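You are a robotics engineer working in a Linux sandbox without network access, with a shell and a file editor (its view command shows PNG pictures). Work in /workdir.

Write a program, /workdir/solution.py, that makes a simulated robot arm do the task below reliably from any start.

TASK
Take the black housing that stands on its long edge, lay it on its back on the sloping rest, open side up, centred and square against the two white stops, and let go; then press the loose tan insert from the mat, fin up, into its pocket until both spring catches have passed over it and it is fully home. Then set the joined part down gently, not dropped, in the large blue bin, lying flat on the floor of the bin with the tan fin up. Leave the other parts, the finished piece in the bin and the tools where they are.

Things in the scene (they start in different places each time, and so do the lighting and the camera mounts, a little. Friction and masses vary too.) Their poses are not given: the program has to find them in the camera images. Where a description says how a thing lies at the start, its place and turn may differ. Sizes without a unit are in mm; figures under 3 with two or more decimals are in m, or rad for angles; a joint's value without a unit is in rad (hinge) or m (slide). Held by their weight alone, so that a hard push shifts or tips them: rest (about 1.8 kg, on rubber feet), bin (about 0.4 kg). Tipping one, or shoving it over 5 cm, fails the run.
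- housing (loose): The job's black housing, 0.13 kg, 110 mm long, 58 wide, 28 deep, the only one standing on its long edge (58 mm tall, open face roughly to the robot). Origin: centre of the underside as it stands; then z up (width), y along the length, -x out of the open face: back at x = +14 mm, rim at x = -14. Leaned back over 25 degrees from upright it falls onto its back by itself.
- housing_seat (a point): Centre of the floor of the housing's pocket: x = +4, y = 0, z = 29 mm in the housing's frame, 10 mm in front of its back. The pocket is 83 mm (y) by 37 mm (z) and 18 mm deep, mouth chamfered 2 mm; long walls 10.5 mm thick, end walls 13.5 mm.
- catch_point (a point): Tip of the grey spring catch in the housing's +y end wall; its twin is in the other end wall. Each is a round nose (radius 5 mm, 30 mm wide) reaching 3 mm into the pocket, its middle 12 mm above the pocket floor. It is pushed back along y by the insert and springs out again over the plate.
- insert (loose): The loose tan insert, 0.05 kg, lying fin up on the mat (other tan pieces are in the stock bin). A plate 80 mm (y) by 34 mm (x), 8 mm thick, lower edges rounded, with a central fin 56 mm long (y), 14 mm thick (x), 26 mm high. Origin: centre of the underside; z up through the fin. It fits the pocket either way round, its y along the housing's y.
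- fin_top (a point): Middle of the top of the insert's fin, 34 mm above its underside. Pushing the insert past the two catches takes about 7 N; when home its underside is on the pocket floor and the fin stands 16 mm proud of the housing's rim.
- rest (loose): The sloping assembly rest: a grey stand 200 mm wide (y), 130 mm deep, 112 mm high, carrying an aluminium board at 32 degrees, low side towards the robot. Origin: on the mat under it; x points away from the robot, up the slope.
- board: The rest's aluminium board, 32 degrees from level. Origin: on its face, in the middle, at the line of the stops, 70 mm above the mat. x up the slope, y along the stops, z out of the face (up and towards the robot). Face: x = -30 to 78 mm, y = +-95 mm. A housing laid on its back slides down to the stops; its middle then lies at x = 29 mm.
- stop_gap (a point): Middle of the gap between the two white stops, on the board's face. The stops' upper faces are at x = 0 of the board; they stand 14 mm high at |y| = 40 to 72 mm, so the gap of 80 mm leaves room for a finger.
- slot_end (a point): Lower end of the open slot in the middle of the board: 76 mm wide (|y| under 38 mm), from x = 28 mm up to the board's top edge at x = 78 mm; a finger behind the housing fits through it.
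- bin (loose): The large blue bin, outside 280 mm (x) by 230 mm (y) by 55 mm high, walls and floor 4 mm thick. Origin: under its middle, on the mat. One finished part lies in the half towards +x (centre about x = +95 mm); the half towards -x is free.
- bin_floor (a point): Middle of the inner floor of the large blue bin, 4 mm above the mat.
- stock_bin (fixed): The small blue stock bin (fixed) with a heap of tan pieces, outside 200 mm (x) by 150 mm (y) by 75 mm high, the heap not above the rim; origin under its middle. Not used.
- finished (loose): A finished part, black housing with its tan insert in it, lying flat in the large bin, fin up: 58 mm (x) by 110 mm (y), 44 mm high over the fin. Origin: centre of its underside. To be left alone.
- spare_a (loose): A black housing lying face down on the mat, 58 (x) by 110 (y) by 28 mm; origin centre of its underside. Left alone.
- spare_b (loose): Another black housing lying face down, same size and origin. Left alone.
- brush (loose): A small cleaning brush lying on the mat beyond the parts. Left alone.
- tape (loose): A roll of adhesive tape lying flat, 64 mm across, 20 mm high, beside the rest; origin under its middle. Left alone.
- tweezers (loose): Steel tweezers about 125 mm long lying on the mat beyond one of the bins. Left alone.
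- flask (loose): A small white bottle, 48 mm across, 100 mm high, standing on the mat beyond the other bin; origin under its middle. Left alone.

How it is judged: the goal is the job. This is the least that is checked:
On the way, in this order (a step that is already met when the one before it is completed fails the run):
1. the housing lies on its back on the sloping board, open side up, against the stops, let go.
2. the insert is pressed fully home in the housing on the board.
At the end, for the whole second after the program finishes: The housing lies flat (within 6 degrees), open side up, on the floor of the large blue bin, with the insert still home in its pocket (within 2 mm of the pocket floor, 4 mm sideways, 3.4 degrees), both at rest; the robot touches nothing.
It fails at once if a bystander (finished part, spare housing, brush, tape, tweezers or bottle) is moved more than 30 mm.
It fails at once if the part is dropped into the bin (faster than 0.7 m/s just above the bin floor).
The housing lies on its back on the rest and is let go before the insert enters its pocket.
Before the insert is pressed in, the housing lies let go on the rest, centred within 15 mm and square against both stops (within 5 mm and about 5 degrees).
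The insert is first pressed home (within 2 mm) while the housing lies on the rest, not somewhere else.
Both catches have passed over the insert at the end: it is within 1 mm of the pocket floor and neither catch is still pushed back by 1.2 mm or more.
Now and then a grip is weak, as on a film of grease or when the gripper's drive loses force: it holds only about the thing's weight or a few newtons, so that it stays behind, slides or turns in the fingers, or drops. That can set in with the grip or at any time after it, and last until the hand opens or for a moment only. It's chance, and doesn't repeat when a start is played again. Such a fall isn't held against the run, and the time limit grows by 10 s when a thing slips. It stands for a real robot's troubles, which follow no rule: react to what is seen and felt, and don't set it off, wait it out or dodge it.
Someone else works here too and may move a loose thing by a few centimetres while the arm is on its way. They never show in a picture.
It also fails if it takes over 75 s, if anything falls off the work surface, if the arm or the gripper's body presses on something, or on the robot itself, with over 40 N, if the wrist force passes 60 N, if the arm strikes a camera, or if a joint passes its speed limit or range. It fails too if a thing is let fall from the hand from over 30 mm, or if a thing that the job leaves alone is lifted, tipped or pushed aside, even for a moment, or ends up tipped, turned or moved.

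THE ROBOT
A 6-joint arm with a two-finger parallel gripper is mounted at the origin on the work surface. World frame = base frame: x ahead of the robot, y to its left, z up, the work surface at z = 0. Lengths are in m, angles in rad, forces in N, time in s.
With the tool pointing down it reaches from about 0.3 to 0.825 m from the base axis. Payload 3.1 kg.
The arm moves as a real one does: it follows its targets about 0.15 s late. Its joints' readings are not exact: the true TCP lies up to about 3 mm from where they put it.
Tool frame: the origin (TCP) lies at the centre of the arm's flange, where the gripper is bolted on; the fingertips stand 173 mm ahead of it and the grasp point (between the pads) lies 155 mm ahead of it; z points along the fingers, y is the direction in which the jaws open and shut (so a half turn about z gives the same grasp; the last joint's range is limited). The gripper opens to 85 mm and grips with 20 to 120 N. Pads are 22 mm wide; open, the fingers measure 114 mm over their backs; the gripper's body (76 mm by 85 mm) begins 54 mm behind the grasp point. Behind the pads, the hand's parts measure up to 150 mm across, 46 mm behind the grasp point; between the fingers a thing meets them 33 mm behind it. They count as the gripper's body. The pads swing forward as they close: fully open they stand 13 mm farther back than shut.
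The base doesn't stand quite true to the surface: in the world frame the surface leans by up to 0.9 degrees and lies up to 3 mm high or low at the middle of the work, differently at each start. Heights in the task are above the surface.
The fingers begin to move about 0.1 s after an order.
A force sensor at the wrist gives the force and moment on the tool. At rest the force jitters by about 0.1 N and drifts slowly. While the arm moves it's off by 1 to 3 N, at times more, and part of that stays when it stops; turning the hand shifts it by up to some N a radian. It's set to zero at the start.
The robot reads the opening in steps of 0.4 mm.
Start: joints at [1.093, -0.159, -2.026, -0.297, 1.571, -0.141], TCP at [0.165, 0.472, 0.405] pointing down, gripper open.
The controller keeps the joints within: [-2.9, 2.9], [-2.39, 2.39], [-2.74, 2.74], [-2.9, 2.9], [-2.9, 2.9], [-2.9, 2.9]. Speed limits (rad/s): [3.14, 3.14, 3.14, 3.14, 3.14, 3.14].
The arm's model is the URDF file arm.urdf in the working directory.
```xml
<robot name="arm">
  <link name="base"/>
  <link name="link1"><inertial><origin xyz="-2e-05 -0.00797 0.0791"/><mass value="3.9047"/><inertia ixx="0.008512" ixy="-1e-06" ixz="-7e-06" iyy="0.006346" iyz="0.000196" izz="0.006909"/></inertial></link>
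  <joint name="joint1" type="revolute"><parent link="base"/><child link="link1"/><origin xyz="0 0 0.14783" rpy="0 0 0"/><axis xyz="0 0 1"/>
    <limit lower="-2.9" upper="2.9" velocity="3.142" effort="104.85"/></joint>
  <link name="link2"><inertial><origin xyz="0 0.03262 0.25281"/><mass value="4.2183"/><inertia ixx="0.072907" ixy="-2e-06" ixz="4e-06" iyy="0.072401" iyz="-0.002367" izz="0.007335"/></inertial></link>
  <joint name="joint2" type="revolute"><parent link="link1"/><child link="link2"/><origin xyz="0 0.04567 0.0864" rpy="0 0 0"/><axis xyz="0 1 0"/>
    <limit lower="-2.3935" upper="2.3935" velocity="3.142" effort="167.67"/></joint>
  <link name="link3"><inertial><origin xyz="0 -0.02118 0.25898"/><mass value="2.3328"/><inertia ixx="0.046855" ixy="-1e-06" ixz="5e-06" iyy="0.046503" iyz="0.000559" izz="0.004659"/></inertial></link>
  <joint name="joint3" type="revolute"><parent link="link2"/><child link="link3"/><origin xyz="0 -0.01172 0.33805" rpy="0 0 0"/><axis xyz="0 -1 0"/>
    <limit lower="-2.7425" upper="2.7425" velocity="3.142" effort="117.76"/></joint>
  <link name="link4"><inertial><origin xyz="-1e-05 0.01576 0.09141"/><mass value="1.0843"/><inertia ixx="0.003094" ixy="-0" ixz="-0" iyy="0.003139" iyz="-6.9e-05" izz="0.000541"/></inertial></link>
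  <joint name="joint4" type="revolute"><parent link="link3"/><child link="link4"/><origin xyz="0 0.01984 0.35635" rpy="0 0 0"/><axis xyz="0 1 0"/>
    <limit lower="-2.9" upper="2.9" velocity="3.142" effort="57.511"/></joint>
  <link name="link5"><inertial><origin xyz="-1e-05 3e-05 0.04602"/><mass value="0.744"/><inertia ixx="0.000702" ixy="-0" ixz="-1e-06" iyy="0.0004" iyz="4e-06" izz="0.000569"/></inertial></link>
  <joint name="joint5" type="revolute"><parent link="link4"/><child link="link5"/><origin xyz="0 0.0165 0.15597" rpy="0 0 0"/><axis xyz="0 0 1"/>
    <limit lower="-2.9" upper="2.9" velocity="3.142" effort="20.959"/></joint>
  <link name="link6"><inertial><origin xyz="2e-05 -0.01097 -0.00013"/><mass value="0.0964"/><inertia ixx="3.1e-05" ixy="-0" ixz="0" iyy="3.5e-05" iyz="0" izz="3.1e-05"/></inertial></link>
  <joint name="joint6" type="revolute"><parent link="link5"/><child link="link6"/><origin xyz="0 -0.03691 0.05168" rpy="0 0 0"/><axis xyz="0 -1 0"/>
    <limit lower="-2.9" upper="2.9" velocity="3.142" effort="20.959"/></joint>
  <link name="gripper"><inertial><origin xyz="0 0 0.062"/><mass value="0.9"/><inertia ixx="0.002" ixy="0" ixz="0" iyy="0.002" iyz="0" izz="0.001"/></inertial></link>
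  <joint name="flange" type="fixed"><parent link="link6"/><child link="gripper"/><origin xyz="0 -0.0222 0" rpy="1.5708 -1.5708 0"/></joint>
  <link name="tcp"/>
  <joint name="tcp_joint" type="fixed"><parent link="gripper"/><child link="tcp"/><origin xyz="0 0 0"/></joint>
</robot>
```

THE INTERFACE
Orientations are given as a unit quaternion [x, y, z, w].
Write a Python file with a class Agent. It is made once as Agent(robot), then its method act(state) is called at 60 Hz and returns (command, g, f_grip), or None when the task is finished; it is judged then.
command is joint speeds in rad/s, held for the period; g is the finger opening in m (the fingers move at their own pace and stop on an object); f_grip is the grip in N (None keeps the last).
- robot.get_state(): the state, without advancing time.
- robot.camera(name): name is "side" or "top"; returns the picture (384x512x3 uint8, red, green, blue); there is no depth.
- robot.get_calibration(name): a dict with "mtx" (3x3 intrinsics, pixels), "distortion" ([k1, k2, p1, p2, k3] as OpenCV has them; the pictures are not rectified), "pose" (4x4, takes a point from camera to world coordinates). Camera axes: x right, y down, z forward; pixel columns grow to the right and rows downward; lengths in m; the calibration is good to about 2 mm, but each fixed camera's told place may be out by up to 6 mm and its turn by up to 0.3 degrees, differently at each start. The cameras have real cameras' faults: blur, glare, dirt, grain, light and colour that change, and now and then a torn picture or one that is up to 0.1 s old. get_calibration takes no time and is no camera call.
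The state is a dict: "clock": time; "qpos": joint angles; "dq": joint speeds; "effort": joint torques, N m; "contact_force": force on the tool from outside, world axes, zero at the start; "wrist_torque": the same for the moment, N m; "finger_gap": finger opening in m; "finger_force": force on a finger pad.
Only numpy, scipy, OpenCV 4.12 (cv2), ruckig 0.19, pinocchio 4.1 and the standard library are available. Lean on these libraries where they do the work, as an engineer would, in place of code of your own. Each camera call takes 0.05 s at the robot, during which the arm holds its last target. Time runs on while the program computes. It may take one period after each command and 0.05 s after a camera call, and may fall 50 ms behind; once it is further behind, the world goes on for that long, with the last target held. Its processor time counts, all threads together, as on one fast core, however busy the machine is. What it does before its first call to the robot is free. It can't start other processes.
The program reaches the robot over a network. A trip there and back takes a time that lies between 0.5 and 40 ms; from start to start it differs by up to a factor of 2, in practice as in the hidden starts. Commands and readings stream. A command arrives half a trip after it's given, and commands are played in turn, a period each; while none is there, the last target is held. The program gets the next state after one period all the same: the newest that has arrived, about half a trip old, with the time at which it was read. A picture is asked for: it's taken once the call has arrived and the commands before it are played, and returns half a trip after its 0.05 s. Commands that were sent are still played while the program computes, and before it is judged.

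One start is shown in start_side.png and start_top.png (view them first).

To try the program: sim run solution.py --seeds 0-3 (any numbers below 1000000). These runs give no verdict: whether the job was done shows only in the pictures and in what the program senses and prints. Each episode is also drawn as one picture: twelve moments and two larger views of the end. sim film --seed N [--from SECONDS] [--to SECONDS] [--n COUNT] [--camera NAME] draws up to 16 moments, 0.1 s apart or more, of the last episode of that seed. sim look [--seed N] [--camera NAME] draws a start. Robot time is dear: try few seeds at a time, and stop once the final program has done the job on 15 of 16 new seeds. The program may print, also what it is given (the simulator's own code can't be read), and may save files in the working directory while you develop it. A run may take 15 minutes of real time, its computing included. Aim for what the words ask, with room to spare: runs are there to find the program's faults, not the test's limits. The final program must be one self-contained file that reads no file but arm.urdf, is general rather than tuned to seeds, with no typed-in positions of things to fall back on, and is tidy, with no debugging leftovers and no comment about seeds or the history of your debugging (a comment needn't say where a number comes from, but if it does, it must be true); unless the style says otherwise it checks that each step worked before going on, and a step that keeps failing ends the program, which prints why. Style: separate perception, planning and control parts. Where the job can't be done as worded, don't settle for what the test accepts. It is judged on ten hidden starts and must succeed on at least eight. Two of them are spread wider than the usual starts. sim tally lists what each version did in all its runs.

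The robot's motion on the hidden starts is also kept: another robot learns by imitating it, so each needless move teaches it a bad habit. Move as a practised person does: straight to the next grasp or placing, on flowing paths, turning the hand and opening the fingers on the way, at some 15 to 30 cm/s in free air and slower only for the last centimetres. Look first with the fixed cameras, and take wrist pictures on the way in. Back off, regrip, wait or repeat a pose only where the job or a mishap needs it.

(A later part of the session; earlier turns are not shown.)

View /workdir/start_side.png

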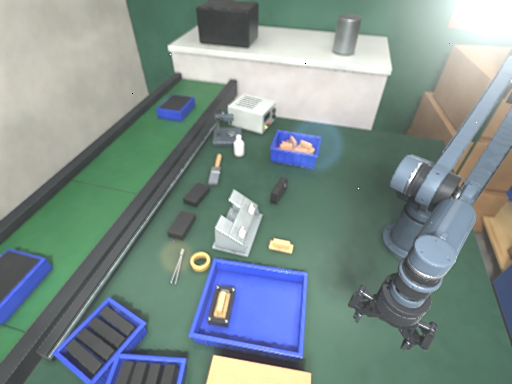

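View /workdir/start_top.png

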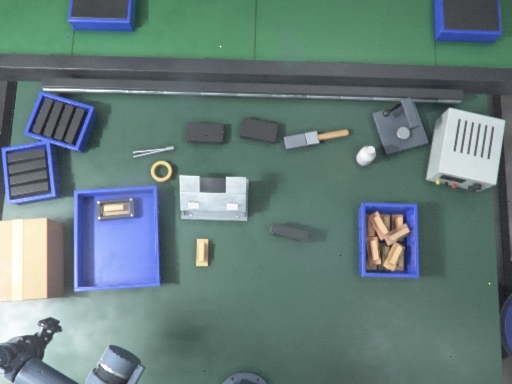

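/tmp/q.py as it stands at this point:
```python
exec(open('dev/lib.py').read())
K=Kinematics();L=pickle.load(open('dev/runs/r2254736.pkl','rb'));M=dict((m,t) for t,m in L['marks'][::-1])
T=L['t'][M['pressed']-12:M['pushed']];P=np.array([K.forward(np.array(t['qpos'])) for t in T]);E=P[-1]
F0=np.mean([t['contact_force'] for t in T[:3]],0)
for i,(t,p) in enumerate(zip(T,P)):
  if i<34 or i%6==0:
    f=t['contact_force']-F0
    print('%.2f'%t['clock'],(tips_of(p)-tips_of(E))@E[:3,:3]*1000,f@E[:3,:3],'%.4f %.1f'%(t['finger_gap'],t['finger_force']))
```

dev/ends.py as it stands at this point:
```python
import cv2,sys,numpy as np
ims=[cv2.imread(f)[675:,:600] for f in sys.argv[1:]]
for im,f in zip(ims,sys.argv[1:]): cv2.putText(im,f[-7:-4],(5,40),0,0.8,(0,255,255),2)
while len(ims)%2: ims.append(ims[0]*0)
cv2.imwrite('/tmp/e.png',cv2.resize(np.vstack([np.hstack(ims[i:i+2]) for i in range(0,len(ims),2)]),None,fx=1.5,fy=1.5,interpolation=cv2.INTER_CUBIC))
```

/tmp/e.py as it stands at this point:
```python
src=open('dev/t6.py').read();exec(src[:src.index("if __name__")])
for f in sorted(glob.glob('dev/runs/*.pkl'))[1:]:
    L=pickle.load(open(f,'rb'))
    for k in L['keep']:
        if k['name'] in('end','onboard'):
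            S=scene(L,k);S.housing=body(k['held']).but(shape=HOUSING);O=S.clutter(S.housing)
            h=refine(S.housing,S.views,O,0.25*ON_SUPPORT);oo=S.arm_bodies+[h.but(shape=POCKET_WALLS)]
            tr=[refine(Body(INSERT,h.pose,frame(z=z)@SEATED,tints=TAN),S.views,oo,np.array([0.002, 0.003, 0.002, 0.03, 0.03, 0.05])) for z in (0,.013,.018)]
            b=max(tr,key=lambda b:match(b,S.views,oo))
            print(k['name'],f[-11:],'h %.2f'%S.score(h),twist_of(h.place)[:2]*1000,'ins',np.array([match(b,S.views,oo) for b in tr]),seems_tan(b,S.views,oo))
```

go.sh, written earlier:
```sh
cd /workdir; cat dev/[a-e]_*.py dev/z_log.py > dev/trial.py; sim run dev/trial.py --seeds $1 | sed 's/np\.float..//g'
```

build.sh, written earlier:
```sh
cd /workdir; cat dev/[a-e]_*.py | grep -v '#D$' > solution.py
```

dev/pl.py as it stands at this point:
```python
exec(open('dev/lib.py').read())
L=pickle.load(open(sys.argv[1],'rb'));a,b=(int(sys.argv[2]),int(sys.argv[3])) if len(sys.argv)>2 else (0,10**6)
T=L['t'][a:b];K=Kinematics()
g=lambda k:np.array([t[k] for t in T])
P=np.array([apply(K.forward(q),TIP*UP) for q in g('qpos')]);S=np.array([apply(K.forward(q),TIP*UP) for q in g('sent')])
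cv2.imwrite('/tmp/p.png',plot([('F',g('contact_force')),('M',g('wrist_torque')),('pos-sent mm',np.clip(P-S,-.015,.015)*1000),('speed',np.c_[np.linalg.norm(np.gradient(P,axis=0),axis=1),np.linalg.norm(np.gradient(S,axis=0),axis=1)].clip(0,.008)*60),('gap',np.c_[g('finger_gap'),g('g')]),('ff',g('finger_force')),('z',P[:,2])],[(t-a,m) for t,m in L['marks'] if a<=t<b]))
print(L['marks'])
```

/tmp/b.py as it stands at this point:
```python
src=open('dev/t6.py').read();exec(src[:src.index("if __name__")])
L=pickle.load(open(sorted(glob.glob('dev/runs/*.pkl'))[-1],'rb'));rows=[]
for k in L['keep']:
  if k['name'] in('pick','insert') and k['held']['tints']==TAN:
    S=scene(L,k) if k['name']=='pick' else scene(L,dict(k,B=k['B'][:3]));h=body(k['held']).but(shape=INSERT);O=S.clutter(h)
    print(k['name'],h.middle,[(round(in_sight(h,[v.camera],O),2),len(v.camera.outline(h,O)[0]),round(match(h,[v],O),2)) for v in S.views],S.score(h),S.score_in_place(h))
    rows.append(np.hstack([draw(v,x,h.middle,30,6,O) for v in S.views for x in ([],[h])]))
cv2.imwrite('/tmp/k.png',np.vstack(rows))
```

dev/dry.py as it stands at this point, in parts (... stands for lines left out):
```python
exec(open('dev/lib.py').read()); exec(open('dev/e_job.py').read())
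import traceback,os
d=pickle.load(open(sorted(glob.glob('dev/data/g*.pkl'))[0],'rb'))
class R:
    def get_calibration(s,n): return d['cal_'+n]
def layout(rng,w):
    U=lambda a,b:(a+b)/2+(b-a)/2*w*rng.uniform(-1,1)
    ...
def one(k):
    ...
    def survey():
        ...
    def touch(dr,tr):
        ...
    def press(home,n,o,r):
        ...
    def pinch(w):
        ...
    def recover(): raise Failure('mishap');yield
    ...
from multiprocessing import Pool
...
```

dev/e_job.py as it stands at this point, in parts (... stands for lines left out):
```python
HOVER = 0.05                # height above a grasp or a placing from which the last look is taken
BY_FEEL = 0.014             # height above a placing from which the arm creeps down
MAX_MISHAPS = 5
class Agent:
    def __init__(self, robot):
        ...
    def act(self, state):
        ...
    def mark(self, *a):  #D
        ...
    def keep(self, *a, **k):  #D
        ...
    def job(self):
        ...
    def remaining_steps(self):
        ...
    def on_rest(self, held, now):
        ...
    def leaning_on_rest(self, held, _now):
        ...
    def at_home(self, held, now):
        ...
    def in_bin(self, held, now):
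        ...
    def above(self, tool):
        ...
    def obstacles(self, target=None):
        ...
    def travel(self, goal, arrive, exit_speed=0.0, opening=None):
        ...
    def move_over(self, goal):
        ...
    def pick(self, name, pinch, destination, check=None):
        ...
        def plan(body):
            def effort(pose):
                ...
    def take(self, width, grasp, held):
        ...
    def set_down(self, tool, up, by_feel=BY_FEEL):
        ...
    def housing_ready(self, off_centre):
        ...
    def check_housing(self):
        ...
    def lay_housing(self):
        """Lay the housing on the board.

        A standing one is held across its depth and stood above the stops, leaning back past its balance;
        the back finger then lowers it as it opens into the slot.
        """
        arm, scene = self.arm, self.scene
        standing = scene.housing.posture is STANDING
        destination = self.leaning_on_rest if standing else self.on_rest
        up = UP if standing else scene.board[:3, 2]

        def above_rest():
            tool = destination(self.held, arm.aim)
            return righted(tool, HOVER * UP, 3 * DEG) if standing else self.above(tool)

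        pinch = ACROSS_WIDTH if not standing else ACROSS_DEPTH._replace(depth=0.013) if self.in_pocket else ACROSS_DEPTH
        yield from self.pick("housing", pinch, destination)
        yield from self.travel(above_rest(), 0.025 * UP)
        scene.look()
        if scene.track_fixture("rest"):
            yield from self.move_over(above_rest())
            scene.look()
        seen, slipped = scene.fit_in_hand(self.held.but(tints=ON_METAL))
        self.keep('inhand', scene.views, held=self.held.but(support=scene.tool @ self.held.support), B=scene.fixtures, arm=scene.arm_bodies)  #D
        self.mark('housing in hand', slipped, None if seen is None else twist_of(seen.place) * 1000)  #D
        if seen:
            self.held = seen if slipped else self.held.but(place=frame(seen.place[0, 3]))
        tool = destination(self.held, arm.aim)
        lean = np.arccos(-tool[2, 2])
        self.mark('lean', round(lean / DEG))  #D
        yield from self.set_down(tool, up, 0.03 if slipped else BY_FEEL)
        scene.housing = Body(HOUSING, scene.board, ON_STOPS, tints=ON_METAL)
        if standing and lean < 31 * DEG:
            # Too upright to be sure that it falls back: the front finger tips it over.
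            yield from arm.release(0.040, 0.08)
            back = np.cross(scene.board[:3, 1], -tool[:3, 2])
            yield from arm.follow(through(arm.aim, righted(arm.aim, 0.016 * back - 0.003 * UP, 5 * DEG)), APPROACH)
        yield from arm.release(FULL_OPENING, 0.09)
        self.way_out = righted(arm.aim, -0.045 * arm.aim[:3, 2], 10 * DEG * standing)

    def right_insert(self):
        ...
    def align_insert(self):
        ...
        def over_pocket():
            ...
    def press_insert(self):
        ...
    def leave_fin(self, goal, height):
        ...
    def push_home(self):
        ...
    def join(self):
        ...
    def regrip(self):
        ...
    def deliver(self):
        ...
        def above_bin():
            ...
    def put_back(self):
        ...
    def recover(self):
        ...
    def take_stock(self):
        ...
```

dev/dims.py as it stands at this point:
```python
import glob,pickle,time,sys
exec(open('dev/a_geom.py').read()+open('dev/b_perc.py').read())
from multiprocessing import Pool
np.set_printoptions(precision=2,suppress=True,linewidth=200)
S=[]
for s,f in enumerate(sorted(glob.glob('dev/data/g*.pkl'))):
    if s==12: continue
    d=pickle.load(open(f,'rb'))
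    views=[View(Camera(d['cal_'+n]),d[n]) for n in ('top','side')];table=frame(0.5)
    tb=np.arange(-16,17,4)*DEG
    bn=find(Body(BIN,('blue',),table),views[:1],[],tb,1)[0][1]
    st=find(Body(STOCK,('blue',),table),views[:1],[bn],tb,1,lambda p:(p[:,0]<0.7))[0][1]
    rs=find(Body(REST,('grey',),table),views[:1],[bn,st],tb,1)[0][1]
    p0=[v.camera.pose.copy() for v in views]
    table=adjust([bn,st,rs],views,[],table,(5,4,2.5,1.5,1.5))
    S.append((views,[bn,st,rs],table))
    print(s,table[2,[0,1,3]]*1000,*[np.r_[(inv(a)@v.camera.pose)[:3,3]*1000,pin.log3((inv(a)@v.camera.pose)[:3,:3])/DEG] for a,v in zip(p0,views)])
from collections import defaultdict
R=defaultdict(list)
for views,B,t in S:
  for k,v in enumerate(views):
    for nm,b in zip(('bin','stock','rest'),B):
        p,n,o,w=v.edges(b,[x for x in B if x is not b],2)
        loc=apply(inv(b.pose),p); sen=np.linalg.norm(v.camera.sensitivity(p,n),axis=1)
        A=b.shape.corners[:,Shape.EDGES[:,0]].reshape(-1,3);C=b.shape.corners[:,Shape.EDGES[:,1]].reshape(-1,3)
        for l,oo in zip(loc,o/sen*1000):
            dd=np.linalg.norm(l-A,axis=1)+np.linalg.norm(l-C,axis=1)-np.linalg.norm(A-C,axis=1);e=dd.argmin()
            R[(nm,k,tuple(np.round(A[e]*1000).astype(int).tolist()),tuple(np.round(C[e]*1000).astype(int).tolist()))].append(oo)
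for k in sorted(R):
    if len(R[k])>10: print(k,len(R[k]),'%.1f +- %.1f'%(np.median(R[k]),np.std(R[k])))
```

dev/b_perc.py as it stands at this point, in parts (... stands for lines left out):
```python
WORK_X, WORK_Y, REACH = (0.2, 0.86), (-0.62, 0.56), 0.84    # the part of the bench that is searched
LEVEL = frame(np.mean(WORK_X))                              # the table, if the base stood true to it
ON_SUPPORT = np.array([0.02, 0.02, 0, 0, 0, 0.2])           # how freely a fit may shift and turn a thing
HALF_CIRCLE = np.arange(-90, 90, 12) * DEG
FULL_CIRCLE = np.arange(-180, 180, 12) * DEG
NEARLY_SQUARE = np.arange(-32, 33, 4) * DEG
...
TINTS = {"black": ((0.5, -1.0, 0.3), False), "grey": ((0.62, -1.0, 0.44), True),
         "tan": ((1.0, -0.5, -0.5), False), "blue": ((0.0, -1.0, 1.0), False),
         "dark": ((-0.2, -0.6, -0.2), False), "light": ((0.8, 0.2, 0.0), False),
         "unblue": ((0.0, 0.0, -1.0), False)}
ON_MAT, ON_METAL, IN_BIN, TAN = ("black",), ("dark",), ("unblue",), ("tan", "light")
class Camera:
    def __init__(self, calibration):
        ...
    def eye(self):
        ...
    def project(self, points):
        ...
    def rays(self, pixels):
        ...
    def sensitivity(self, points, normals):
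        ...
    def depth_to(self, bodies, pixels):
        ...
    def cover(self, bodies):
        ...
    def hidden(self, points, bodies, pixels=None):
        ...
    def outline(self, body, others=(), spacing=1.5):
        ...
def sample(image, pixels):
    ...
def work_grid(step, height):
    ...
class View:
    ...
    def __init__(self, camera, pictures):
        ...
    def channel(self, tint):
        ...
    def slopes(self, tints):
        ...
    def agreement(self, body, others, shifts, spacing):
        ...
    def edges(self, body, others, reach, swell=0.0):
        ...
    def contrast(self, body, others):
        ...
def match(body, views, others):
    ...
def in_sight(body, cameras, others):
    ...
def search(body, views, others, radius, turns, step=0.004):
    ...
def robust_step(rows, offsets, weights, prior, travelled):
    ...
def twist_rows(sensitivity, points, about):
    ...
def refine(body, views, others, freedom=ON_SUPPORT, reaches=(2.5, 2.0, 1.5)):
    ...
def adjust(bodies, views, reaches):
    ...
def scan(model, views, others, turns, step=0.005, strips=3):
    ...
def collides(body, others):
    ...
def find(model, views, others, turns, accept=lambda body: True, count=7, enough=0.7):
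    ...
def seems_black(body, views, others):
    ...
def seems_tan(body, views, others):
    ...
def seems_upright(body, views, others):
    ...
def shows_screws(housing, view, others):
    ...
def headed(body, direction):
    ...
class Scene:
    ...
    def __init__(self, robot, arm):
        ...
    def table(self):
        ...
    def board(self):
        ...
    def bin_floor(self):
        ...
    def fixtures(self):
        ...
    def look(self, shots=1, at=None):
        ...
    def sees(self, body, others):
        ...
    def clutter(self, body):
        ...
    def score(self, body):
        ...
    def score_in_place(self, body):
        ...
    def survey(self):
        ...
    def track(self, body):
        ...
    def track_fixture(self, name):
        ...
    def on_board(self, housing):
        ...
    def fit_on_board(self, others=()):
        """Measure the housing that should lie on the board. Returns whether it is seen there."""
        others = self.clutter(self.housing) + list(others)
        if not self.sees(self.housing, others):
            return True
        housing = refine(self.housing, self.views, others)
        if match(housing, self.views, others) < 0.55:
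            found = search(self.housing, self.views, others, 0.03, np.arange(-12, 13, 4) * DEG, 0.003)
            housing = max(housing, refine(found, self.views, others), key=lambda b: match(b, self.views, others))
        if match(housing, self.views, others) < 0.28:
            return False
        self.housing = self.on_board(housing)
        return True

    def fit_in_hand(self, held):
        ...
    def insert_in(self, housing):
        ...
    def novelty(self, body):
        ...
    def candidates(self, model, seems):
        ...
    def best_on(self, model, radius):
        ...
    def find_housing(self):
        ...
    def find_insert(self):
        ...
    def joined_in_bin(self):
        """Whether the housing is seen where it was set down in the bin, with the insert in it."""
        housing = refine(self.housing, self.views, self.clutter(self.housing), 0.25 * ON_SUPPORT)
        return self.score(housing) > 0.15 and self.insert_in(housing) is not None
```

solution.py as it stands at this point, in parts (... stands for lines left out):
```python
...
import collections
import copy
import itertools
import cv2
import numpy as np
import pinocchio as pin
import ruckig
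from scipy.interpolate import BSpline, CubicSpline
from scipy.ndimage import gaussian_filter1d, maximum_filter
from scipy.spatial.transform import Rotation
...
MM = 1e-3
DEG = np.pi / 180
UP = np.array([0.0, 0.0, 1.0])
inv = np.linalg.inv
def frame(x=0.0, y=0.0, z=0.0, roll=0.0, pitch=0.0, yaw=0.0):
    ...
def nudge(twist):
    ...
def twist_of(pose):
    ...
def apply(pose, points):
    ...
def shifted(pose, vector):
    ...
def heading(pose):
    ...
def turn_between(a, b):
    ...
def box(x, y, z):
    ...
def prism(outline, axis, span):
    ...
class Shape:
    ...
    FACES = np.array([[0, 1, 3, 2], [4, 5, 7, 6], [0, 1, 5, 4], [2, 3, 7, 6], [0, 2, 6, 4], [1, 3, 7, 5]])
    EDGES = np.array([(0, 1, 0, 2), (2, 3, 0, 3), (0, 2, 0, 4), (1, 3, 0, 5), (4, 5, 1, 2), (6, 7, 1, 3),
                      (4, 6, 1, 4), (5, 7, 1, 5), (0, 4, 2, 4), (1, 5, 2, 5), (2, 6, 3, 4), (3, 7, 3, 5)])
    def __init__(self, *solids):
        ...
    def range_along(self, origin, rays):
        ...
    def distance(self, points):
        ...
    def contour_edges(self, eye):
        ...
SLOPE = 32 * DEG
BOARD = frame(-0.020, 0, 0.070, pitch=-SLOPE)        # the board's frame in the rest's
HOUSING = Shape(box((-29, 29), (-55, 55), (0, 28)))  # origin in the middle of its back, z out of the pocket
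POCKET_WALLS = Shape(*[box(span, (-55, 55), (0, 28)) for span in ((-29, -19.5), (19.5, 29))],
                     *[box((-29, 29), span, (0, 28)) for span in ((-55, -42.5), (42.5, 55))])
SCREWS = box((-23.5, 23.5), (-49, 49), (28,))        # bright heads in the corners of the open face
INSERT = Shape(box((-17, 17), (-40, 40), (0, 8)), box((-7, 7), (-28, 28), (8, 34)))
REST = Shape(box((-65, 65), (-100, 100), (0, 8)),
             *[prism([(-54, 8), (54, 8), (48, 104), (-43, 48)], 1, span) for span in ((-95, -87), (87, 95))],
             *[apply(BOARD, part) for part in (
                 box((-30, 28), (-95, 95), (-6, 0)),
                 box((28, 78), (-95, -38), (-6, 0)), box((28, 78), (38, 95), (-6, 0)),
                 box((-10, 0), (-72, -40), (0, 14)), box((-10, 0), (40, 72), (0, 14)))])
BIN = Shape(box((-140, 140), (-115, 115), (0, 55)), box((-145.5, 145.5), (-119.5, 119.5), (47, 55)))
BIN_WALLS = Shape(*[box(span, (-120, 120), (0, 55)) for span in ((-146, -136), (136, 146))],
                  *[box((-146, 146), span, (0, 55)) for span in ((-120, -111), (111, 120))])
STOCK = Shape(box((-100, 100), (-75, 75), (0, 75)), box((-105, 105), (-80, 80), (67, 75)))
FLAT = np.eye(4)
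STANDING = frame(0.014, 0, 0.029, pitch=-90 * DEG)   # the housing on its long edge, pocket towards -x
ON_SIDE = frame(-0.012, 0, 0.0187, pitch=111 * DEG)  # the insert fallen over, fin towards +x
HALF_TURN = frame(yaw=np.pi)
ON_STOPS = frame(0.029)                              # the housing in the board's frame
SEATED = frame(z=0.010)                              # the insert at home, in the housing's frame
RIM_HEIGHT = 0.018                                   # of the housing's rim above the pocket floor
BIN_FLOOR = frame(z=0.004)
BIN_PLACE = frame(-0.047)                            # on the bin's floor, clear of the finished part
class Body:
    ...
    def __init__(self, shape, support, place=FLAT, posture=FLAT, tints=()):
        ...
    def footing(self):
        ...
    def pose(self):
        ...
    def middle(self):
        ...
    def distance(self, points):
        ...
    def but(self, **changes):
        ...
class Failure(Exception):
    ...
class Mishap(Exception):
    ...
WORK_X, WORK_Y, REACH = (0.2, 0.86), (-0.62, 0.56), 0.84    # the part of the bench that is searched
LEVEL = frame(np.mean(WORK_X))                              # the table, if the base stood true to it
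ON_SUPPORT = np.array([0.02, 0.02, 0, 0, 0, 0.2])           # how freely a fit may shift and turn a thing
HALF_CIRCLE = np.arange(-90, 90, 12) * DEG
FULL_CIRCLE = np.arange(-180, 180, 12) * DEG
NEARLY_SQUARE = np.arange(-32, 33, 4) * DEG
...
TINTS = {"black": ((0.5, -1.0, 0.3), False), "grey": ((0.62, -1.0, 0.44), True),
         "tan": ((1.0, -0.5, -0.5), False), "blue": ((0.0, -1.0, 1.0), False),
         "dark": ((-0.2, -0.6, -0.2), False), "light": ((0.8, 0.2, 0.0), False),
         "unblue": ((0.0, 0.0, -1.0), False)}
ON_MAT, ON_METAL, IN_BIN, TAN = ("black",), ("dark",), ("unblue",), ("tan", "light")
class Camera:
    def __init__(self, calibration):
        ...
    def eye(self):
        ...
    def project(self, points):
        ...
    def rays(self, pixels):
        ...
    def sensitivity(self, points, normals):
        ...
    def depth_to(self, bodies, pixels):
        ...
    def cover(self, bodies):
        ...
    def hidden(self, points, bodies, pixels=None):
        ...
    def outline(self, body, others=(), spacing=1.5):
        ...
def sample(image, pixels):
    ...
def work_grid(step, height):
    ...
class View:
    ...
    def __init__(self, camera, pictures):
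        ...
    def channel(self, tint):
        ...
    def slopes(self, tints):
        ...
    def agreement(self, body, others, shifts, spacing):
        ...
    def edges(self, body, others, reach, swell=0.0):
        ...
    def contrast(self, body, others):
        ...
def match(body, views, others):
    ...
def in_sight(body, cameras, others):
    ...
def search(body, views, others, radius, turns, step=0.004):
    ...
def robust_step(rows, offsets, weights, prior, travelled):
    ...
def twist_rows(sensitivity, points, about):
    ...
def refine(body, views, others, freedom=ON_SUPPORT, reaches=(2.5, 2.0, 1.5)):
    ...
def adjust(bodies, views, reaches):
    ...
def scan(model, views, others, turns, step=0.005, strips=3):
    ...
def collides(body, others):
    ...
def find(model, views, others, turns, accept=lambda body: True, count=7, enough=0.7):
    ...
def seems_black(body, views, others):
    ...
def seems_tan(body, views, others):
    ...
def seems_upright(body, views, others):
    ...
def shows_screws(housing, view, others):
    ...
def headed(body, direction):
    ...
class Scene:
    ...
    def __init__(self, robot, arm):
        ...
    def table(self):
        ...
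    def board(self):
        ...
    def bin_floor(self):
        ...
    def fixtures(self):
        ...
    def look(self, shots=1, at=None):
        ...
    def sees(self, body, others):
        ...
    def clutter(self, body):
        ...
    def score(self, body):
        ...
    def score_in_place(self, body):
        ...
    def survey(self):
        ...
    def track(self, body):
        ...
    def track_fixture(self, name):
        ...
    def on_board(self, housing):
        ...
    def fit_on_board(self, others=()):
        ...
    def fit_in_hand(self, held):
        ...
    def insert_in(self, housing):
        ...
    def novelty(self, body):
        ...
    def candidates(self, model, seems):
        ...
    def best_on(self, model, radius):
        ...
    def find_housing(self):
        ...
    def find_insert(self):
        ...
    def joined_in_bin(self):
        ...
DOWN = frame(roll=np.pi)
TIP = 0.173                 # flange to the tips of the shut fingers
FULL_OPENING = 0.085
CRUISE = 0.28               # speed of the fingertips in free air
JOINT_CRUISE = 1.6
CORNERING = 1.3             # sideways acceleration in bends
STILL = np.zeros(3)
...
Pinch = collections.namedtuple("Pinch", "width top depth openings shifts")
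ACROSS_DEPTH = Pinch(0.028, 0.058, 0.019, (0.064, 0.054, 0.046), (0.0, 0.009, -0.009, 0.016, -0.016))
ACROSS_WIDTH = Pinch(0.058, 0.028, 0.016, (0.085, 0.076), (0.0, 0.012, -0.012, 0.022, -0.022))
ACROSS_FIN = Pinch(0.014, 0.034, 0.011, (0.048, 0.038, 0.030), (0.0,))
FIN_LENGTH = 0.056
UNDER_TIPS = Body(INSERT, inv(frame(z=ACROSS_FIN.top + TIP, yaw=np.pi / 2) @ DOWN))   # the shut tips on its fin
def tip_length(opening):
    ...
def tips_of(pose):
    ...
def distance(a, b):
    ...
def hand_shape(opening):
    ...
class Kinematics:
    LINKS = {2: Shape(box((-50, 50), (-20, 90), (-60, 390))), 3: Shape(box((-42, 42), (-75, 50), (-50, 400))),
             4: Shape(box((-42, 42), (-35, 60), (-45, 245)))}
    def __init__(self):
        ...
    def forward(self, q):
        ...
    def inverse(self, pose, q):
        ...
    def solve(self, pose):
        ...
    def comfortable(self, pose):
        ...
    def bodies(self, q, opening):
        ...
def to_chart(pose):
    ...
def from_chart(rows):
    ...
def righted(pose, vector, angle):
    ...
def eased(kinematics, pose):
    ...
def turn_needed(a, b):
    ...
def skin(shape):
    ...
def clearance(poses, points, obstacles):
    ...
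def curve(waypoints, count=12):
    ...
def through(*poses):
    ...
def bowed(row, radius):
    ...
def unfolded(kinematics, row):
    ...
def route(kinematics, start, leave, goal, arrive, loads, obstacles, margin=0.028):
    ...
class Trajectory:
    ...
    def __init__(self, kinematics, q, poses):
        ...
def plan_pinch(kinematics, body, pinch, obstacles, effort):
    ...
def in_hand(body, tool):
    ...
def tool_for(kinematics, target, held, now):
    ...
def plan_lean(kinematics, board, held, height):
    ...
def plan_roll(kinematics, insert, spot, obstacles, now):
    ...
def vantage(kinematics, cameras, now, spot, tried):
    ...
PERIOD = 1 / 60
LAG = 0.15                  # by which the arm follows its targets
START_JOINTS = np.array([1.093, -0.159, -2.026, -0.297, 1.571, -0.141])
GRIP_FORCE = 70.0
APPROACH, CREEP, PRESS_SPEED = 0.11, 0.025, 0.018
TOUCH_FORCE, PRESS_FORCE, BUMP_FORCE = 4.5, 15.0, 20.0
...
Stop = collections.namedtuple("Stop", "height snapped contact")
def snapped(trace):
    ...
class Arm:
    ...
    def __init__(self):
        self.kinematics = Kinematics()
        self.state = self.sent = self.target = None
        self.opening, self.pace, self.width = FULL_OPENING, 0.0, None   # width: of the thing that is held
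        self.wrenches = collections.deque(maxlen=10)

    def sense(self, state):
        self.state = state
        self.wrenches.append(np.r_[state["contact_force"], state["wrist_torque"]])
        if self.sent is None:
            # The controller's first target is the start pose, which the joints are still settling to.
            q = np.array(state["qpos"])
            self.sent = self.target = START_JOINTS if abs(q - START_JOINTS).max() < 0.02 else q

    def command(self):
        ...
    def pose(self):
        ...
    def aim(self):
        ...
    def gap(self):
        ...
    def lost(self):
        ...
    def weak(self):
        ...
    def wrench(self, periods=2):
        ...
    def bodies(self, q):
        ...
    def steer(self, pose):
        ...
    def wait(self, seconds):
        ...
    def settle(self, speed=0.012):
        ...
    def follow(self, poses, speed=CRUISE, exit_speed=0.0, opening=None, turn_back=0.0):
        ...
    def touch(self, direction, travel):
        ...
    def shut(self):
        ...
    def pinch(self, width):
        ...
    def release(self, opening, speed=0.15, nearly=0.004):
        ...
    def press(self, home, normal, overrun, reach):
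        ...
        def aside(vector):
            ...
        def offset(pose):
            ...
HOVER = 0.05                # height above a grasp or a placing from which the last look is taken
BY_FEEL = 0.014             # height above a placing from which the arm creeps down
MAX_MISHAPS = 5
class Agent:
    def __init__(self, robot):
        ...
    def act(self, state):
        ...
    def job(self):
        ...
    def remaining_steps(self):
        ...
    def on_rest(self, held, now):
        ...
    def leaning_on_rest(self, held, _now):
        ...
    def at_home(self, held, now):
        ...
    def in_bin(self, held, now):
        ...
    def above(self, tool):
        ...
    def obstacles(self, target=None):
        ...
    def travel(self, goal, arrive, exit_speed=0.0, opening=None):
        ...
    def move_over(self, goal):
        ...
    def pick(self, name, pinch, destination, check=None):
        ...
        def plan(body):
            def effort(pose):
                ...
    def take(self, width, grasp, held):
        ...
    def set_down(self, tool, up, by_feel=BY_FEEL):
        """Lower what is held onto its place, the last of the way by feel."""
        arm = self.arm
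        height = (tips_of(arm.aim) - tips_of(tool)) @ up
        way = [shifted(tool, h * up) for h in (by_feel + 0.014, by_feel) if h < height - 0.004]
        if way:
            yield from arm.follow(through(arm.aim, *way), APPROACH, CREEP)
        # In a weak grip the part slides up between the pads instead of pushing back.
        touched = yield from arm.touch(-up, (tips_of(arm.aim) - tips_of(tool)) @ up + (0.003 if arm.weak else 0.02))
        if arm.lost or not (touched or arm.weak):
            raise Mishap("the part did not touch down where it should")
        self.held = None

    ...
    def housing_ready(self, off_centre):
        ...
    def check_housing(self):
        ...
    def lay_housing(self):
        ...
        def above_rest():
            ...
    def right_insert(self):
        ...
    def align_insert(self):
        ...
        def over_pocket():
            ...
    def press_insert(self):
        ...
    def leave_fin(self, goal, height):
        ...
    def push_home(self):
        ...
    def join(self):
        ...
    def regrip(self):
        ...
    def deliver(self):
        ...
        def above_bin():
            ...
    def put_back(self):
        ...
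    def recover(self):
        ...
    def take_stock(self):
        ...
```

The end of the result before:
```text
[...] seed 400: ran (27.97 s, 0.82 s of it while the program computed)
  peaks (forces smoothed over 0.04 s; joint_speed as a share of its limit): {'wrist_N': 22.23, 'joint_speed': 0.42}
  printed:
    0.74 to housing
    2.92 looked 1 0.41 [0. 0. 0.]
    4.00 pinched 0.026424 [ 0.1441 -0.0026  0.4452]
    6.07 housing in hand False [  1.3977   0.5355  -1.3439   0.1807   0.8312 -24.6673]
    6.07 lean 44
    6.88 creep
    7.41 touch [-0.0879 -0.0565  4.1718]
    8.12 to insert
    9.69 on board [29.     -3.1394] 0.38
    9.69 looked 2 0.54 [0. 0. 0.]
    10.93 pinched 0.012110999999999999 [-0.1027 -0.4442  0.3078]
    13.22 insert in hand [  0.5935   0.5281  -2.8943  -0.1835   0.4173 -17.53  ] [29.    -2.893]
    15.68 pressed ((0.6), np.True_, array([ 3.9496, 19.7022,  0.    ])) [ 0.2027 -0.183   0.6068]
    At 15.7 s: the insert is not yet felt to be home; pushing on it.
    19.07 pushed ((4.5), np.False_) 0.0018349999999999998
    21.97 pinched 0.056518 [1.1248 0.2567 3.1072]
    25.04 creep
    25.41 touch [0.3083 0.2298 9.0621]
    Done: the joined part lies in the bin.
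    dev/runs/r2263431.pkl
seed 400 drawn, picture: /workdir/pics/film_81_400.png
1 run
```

```bash
cd /workdir; python dev/pl.py dev/runs/r2263431.pkl 700 1450; python - <<'E'
import cv2
im=cv2.imread('/tmp/p.png');cv2.imwrite('/tmp/p.png',cv2.resize(im,None,fx=.8,fy=.7,interpolation=cv2.INTER_AREA))
E
cat > /tmp/q.py <<'E'
exec(open('dev/lib.py').read())
L=pickle.load(open('dev/runs/r2263431.pkl','rb'));x=[k for k in L['keep'] if k['name']=='end'][0]
cv2.imwrite('/tmp/k.png',np.hstack([draw(v,[],body(x['held']).middle+(.07,0,0),50,8) for v in views_of(L,x)]))
E
python /tmp/q.py; sim tally | tail -2
```

View /tmp/p.png

View /tmp/k.png

```text
[(1, 'to housing'), (132, 'looked'), (193, 'pinched'), (317, 'housing in hand'), (317, 'lean'), (350, 'creep'), (382, 'touch'), (425, 'to insert'), (519, 'on board'), (519, 'looked'), (580, 'pinched'), (717, 'insert in hand'), (848, 'pressed'), (1051, 'pushed'), (1225, 'pinched'), (1403, 'creep'), (1425, 'touch')]
version 29, solution.py as it stands: 4 runs, on seeds 400-403; peak wrist force 19 N, highest fall 1 mm, largest shift of a thing to be left alone 0 mm
version 30, dev/trial.py: 1 runs, on seeds 400; peak wrist force 22 N, highest fall 1 mm, largest shift of a thing to be left alone 0 mm
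```

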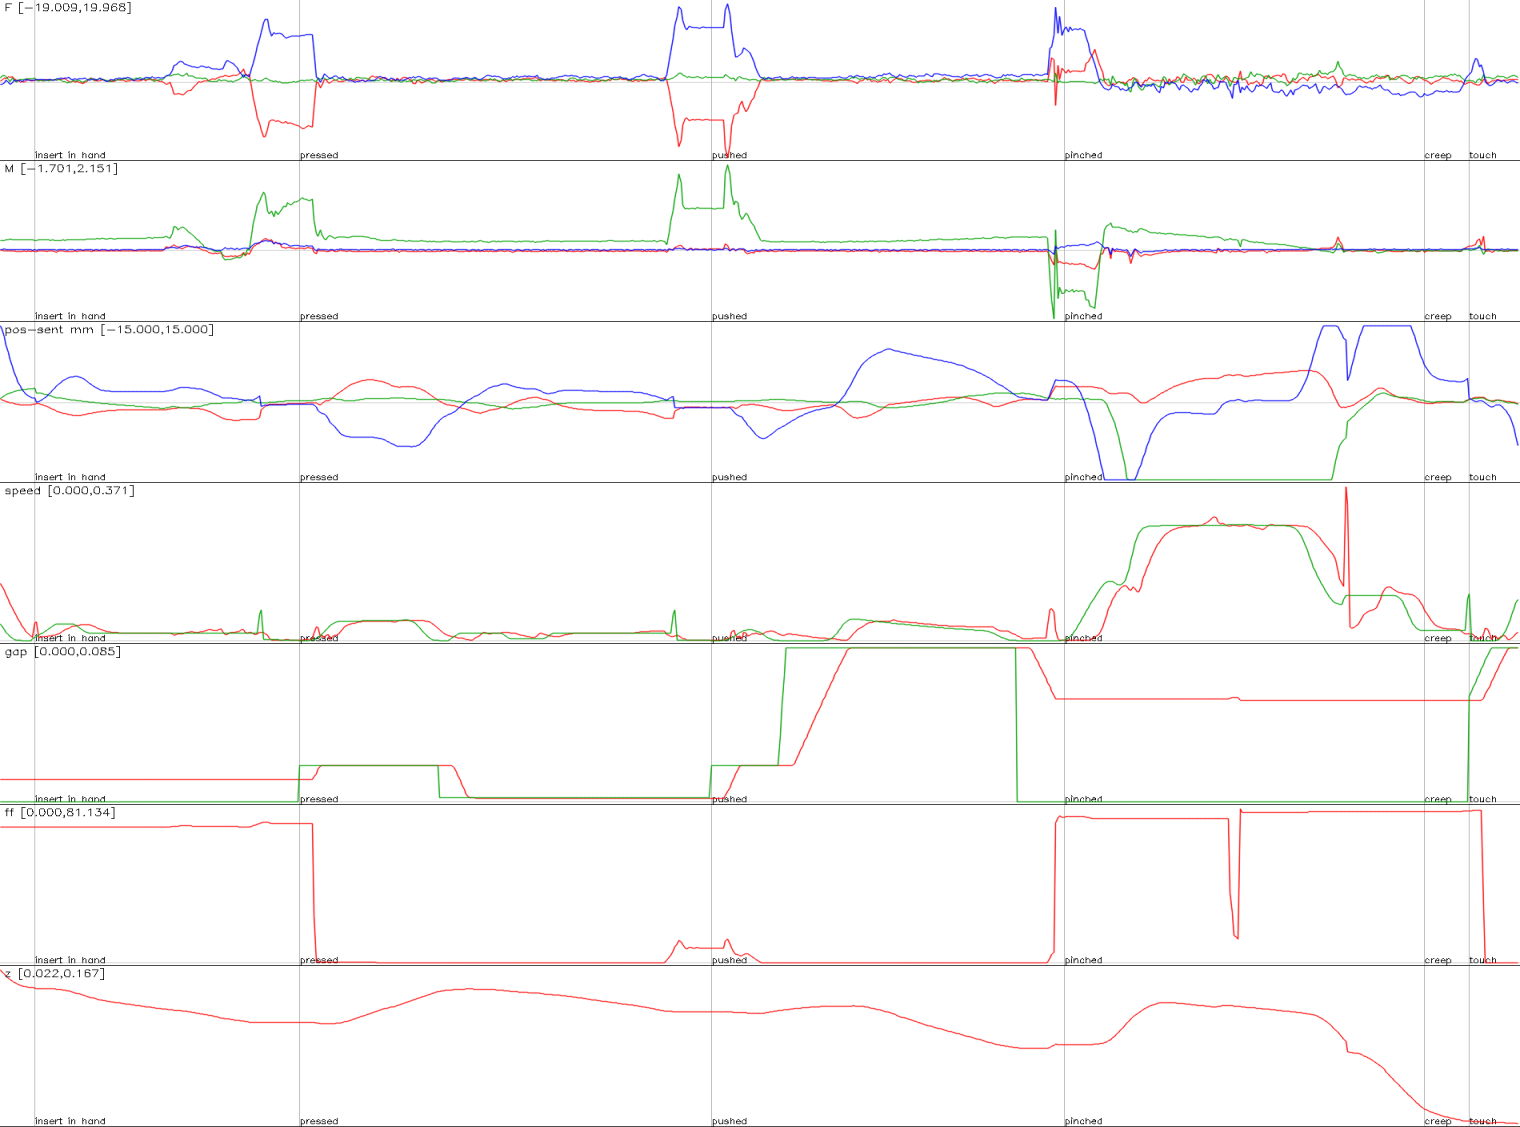

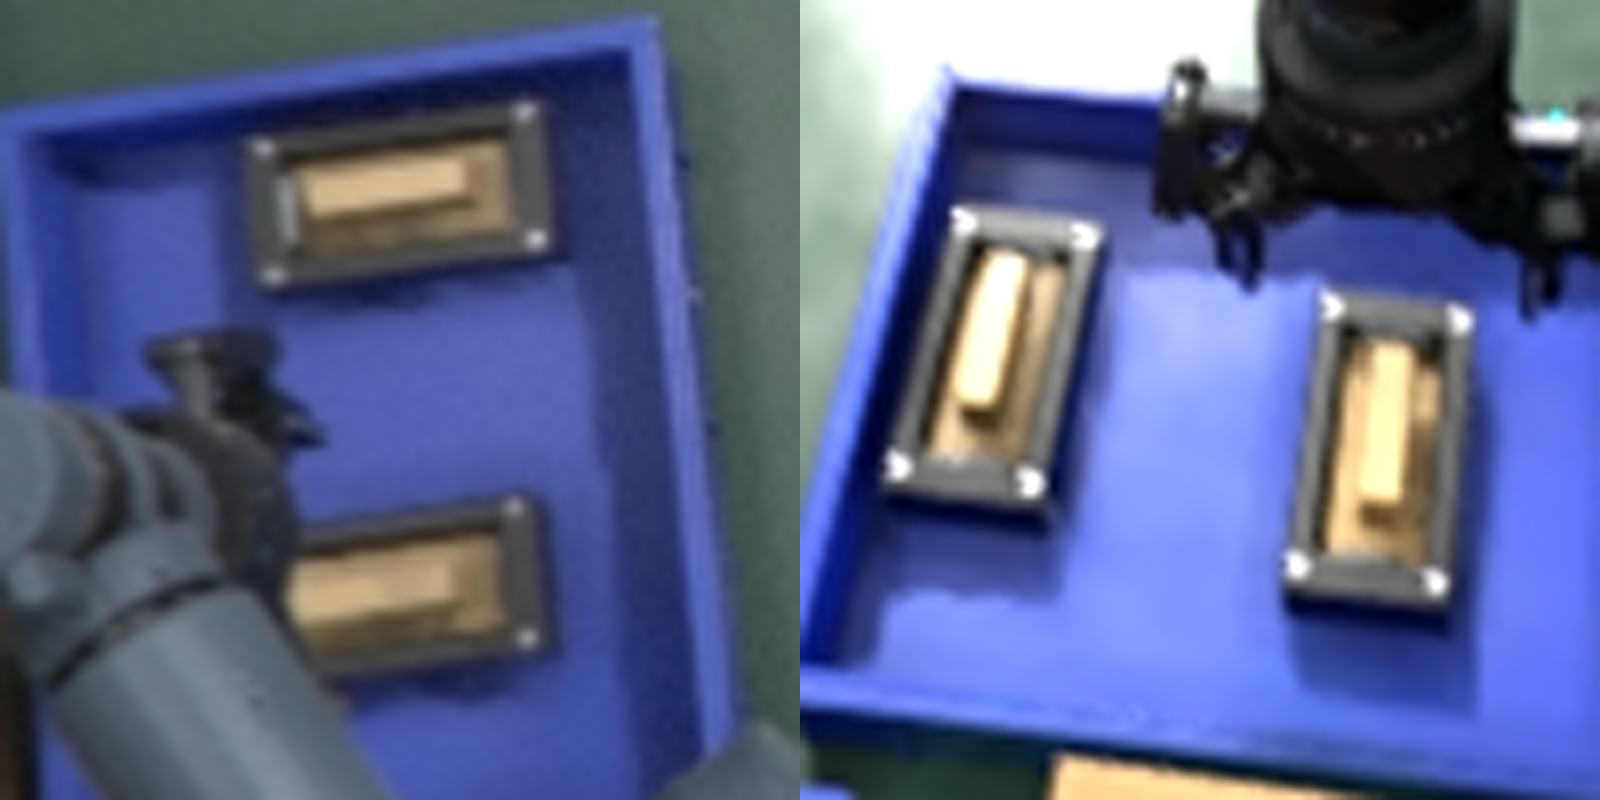

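```bash
cd /workdir; python - <<'E'
def rep(a,b):
    global s
    assert s.count(a)==1,a
    s=s.replace(a,b)
p='dev/d_ctrl.py';s=open(p).read()
rep("        self.wrenches = collections","        self.slackened = False      # the pads have lost force at some time since they took hold\n        self.wrenches = collections")
rep("        if self.sent is None:\n","        self.slackened = self.width is not None and (self.slackened or state[\"finger_force\"] < 0.7 * GRIP_FORCE)\n        if self.sent is None:\n")
open(p,'w').write(s)
p='dev/e_job.py';s=open(p).read()
rep("""        height = (tips_of(arm.aim) - tips_of(tool)) @ up
        way =""","""        height = (tips_of(arm.aim) - tips_of(tool)) @ up
        if arm.slackened:
            by_feel = max(by_feel, 2 * BY_FEEL)
        way =""")
open(p,'w').write(s)
E
bash dev/build.sh; awk 'length>120' solution.py; OMP_NUM_THREADS=1 python dev/dry.py 8 1.0 | grep -E 'Giv|Err|reach'; sim run solution.py --seeds 500-503 | grep -v drawn; python dev/ends.py pics/film_*_50[0-3].png
```

View /tmp/e.png

```text
seed 500: ran (24.57 s, 0.97 s of it while the program computed)
  peaks (forces smoothed over 0.04 s; joint_speed as a share of its limit): {'wrist_N': 21.17, 'joint_speed': 0.49}; upsets: ['housing was moved 22 mm at 2.8 s']
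  printed:
    Done: the joined part lies in the bin.
seed 501: ran (27.78 s, 2.15 s of it while the program computed)
  peaks (forces smoothed over 0.04 s; joint_speed as a share of its limit): {'wrist_N': 19.41, 'joint_speed': 0.48}
  printed:
    At 24.0 s: the joined part is not seen lying in the bin.
    Done: the joined part lies in the bin.
seed 502: ran (25.16 s, 0.98 s of it while the program computed)
  peaks (forces smoothed over 0.04 s; joint_speed as a share of its limit): {'wrist_N': 20.2, 'joint_speed': 0.48}; upsets: ['housing was moved 20 mm at 3.0 s']
  printed:
    Done: the joined part lies in the bin.
seed 503: ran (24.6 s, 1.07 s of it while the program computed)
  peaks (forces smoothed over 0.04 s; joint_speed as a share of its limit): {'wrist_N': 19.79, 'joint_speed': 0.46}
  printed:
    Done: the joined part lies in the bin.
4 run
```

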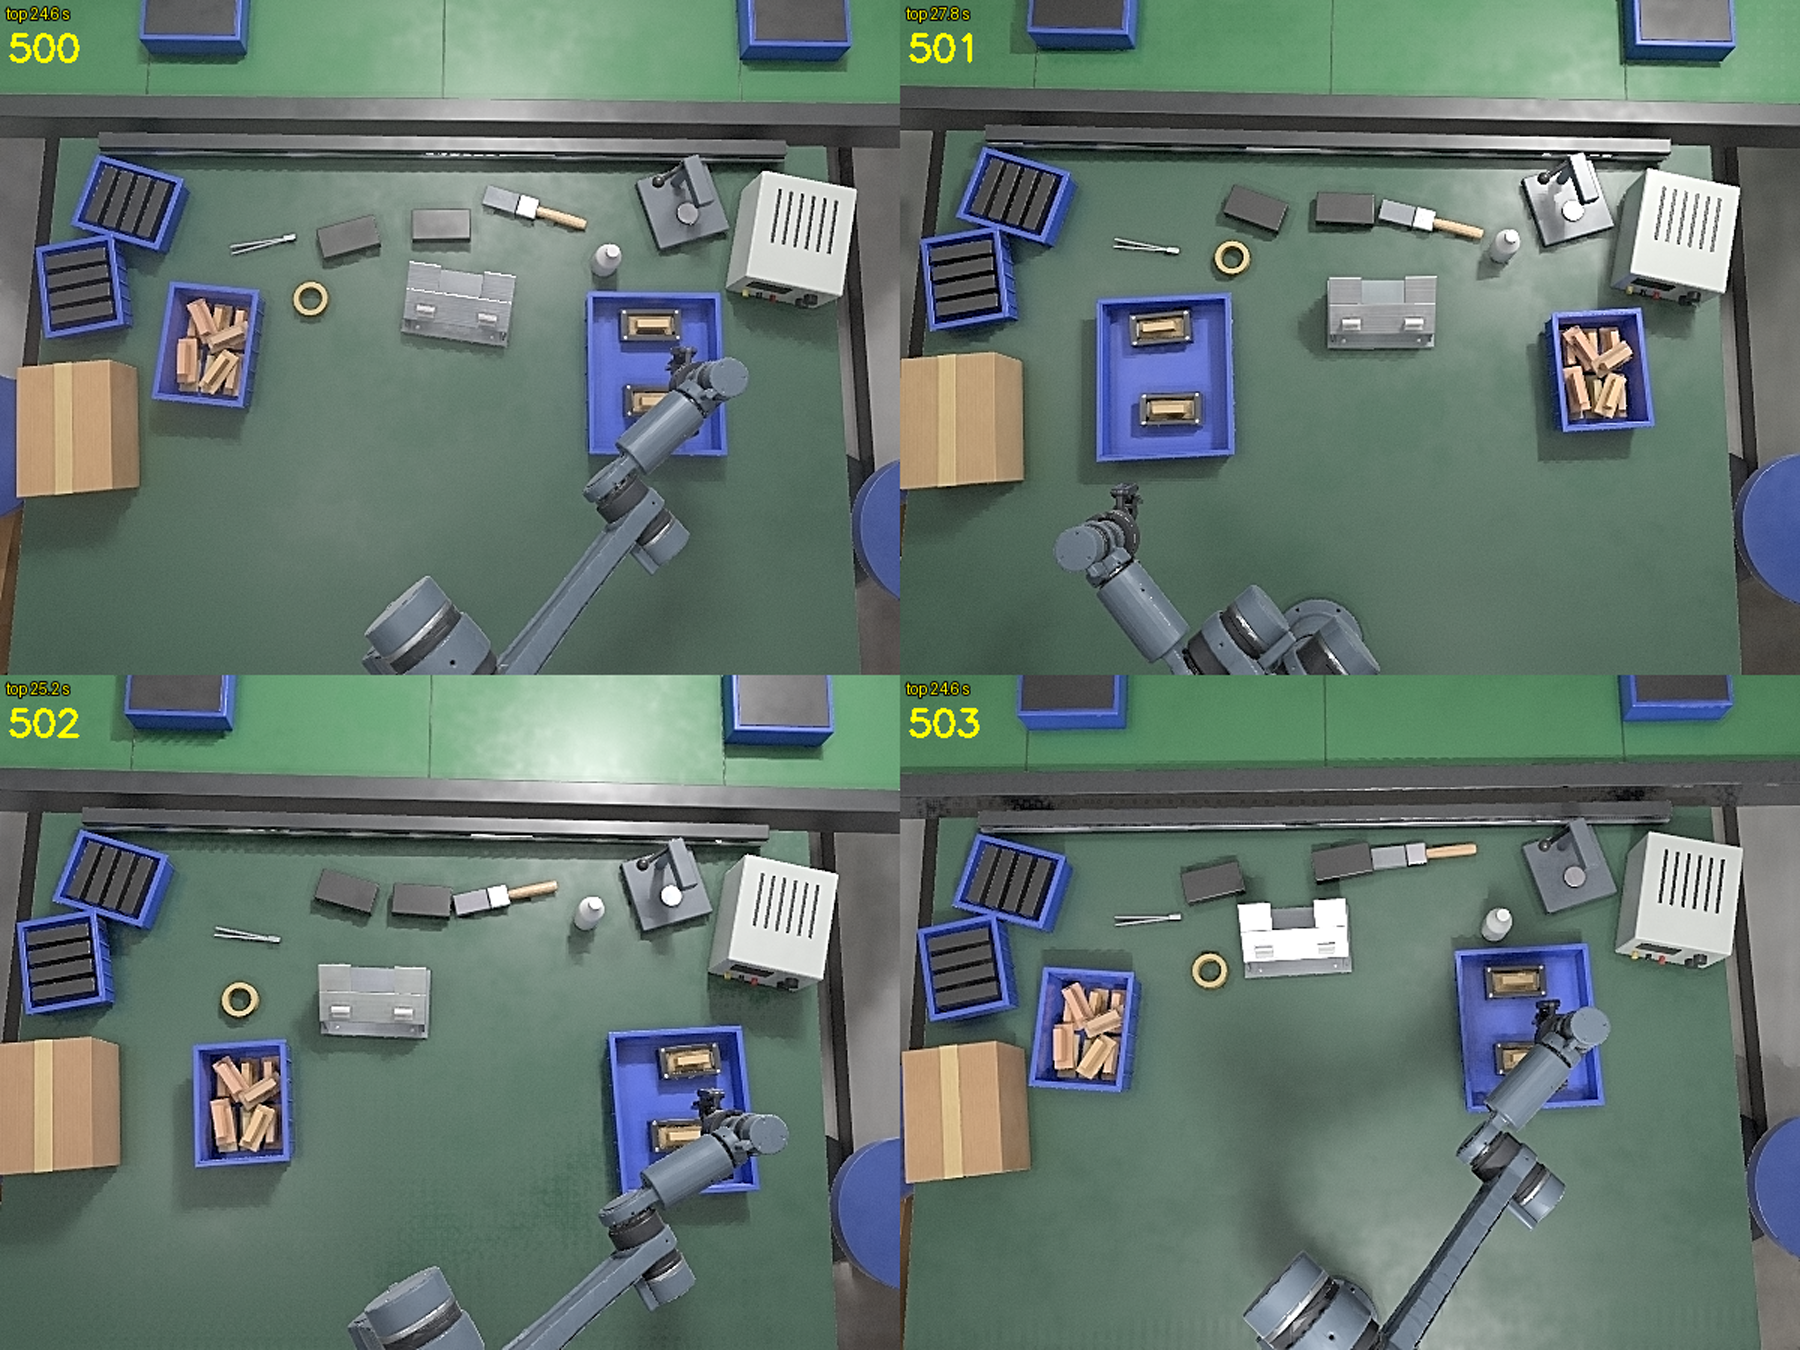

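```bash
cd /workdir; python - <<'E'
def rep(a,b):
    global s
    assert s.count(a)==1,a
    s=s.replace(a,b)
p='dev/e_job.py';s=open(p).read()
rep("""        scene.look()
        self.keep('end', scene.views, held=scene.housing, B=scene.fixtures, arm=scene.arm_bodies)  #D
        if not scene.joined_in_bin():
            raise Mishap("the joined part is not seen lying in the bin")
""","""        for shots in (1, 3):
            scene.look(shots)
            self.keep('end', scene.views, held=scene.housing, B=scene.fixtures, arm=scene.arm_bodies)  #D
            if scene.joined_in_bin():
                return
        raise Mishap("the joined part is not seen lying in the bin")
""")
open(p,'w').write(s)
p='dev/b_perc.py';s=open(p).read()
rep("""        housing = refine(self.housing, self.views, self.clutter(self.housing), 0.25 * ON_SUPPORT)
        return self.score(housing) > 0.15 and self.insert_in(housing) is not None""","""        others = self.clutter(self.housing)
        starts = self.housing, search(self.housing, self.views, others, 0.016, (0.0,), 0.002)
        fits = (refine(start, self.views, others, 0.25 * ON_SUPPORT) for start in starts)
        return any(self.score(housing) > 0.15 and self.insert_in(housing) for housing in fits)""")
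open(p,'w').write(s)
E
bash dev/go.sh 501 | tail -9; cat > /tmp/e.py <<'E'
src=open('dev/t6.py').read();exec(src[:src.index("if __name__")])
for f in sorted(glob.glob('dev/runs/*.pkl'))[-14:]:
    L=pickle.load(open(f,'rb'))
    for k in L['keep']:
        if k['name']=='end':
            S=scene(L,k);S.housing=body(k['held']).but(shape=HOUSING);O=S.clutter(S.housing);o=[]
            for st in(S.housing,search(S.housing,S.views,O,.016,(0.,),.002)):
              h=refine(st,S.views,O,0.25*ON_SUPPORT);oo=S.arm_bodies+[h.but(shape=POCKET_WALLS)]
              tr=[refine(Body(INSERT,h.pose,frame(z=z)@SEATED,tints=TAN),S.views,oo,np.array([0.002, 0.003, 0.002, 0.03, 0.03, 0.05])) for z in (0,.013,.018)]
              b=max(tr,key=lambda b:match(b,S.views,oo));o+=['h %.2f'%S.score(h),twist_of(h.place)[:2]*1000,'ins %.2f'%match(b,S.views,oo),seems_tan(b,S.views,oo)]
            print(f[-11:],S.joined_in_bin(),*o)
E
python /tmp/e.py
```

```text
    14.31 insert in hand [-7.5133  0.4493  9.0266  0.6793  0.7052 26.8561] [29.      2.7613]
    17.34 pressed ((-3.8), np.True_, array([-11.0297, -19.638 ,   0.    ])) [ 1.9898 -0.3296 -3.8104]
    19.12 pinched 0.056151 [-0.3256 -0.4116  0.4711]
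    22.07 creep
    22.65 touch [0.2541 0.2019 3.6397]
    Done: the joined part lies in the bin.
    dev/runs/r2265020.pkl
seed 501 drawn, picture: /workdir/pics/film_86_501.png
1 run
2238121.pkl True h 0.38 [-50.702   0.319] ins 0.52 True h 0.40 [-50.105  12.417] ins 0.68 True
2239819.pkl True h 0.26 [-44.467  -0.406] ins 0.50 True h 0.35 [-44.603 -16.724] ins 0.38 True
2245951.pkl True h 0.46 [-48.164   3.247] ins 0.61 True h 0.46 [-48.025   3.698] ins 0.61 True
2246879.pkl True h 0.47 [-49.765  -0.533] ins 0.55 True h 0.47 [-49.752  -0.565] ins 0.55 True
2251698.pkl True h 0.56 [-48.67    1.884] ins 0.40 True h 0.56 [-48.926   2.104] ins 0.40 True
2254736.pkl True h 0.52 [-47.142   0.694] ins 0.63 True h 0.52 [-47.166   0.685] ins 0.63 True
2256817.pkl True h 0.57 [-50.435   2.422] ins 0.41 True h 0.57 [-50.525   2.602] ins 0.39 True
2263431.pkl True h 0.50 [-47.095   1.55 ] ins 0.65 True h 0.47 [-54.016   2.872] ins 0.66 True
2265020.pkl True h 0.40 [-46.867  -3.12 ] ins 0.42 True h 0.58 [-53.929  -7.179] ins 0.44 True
```

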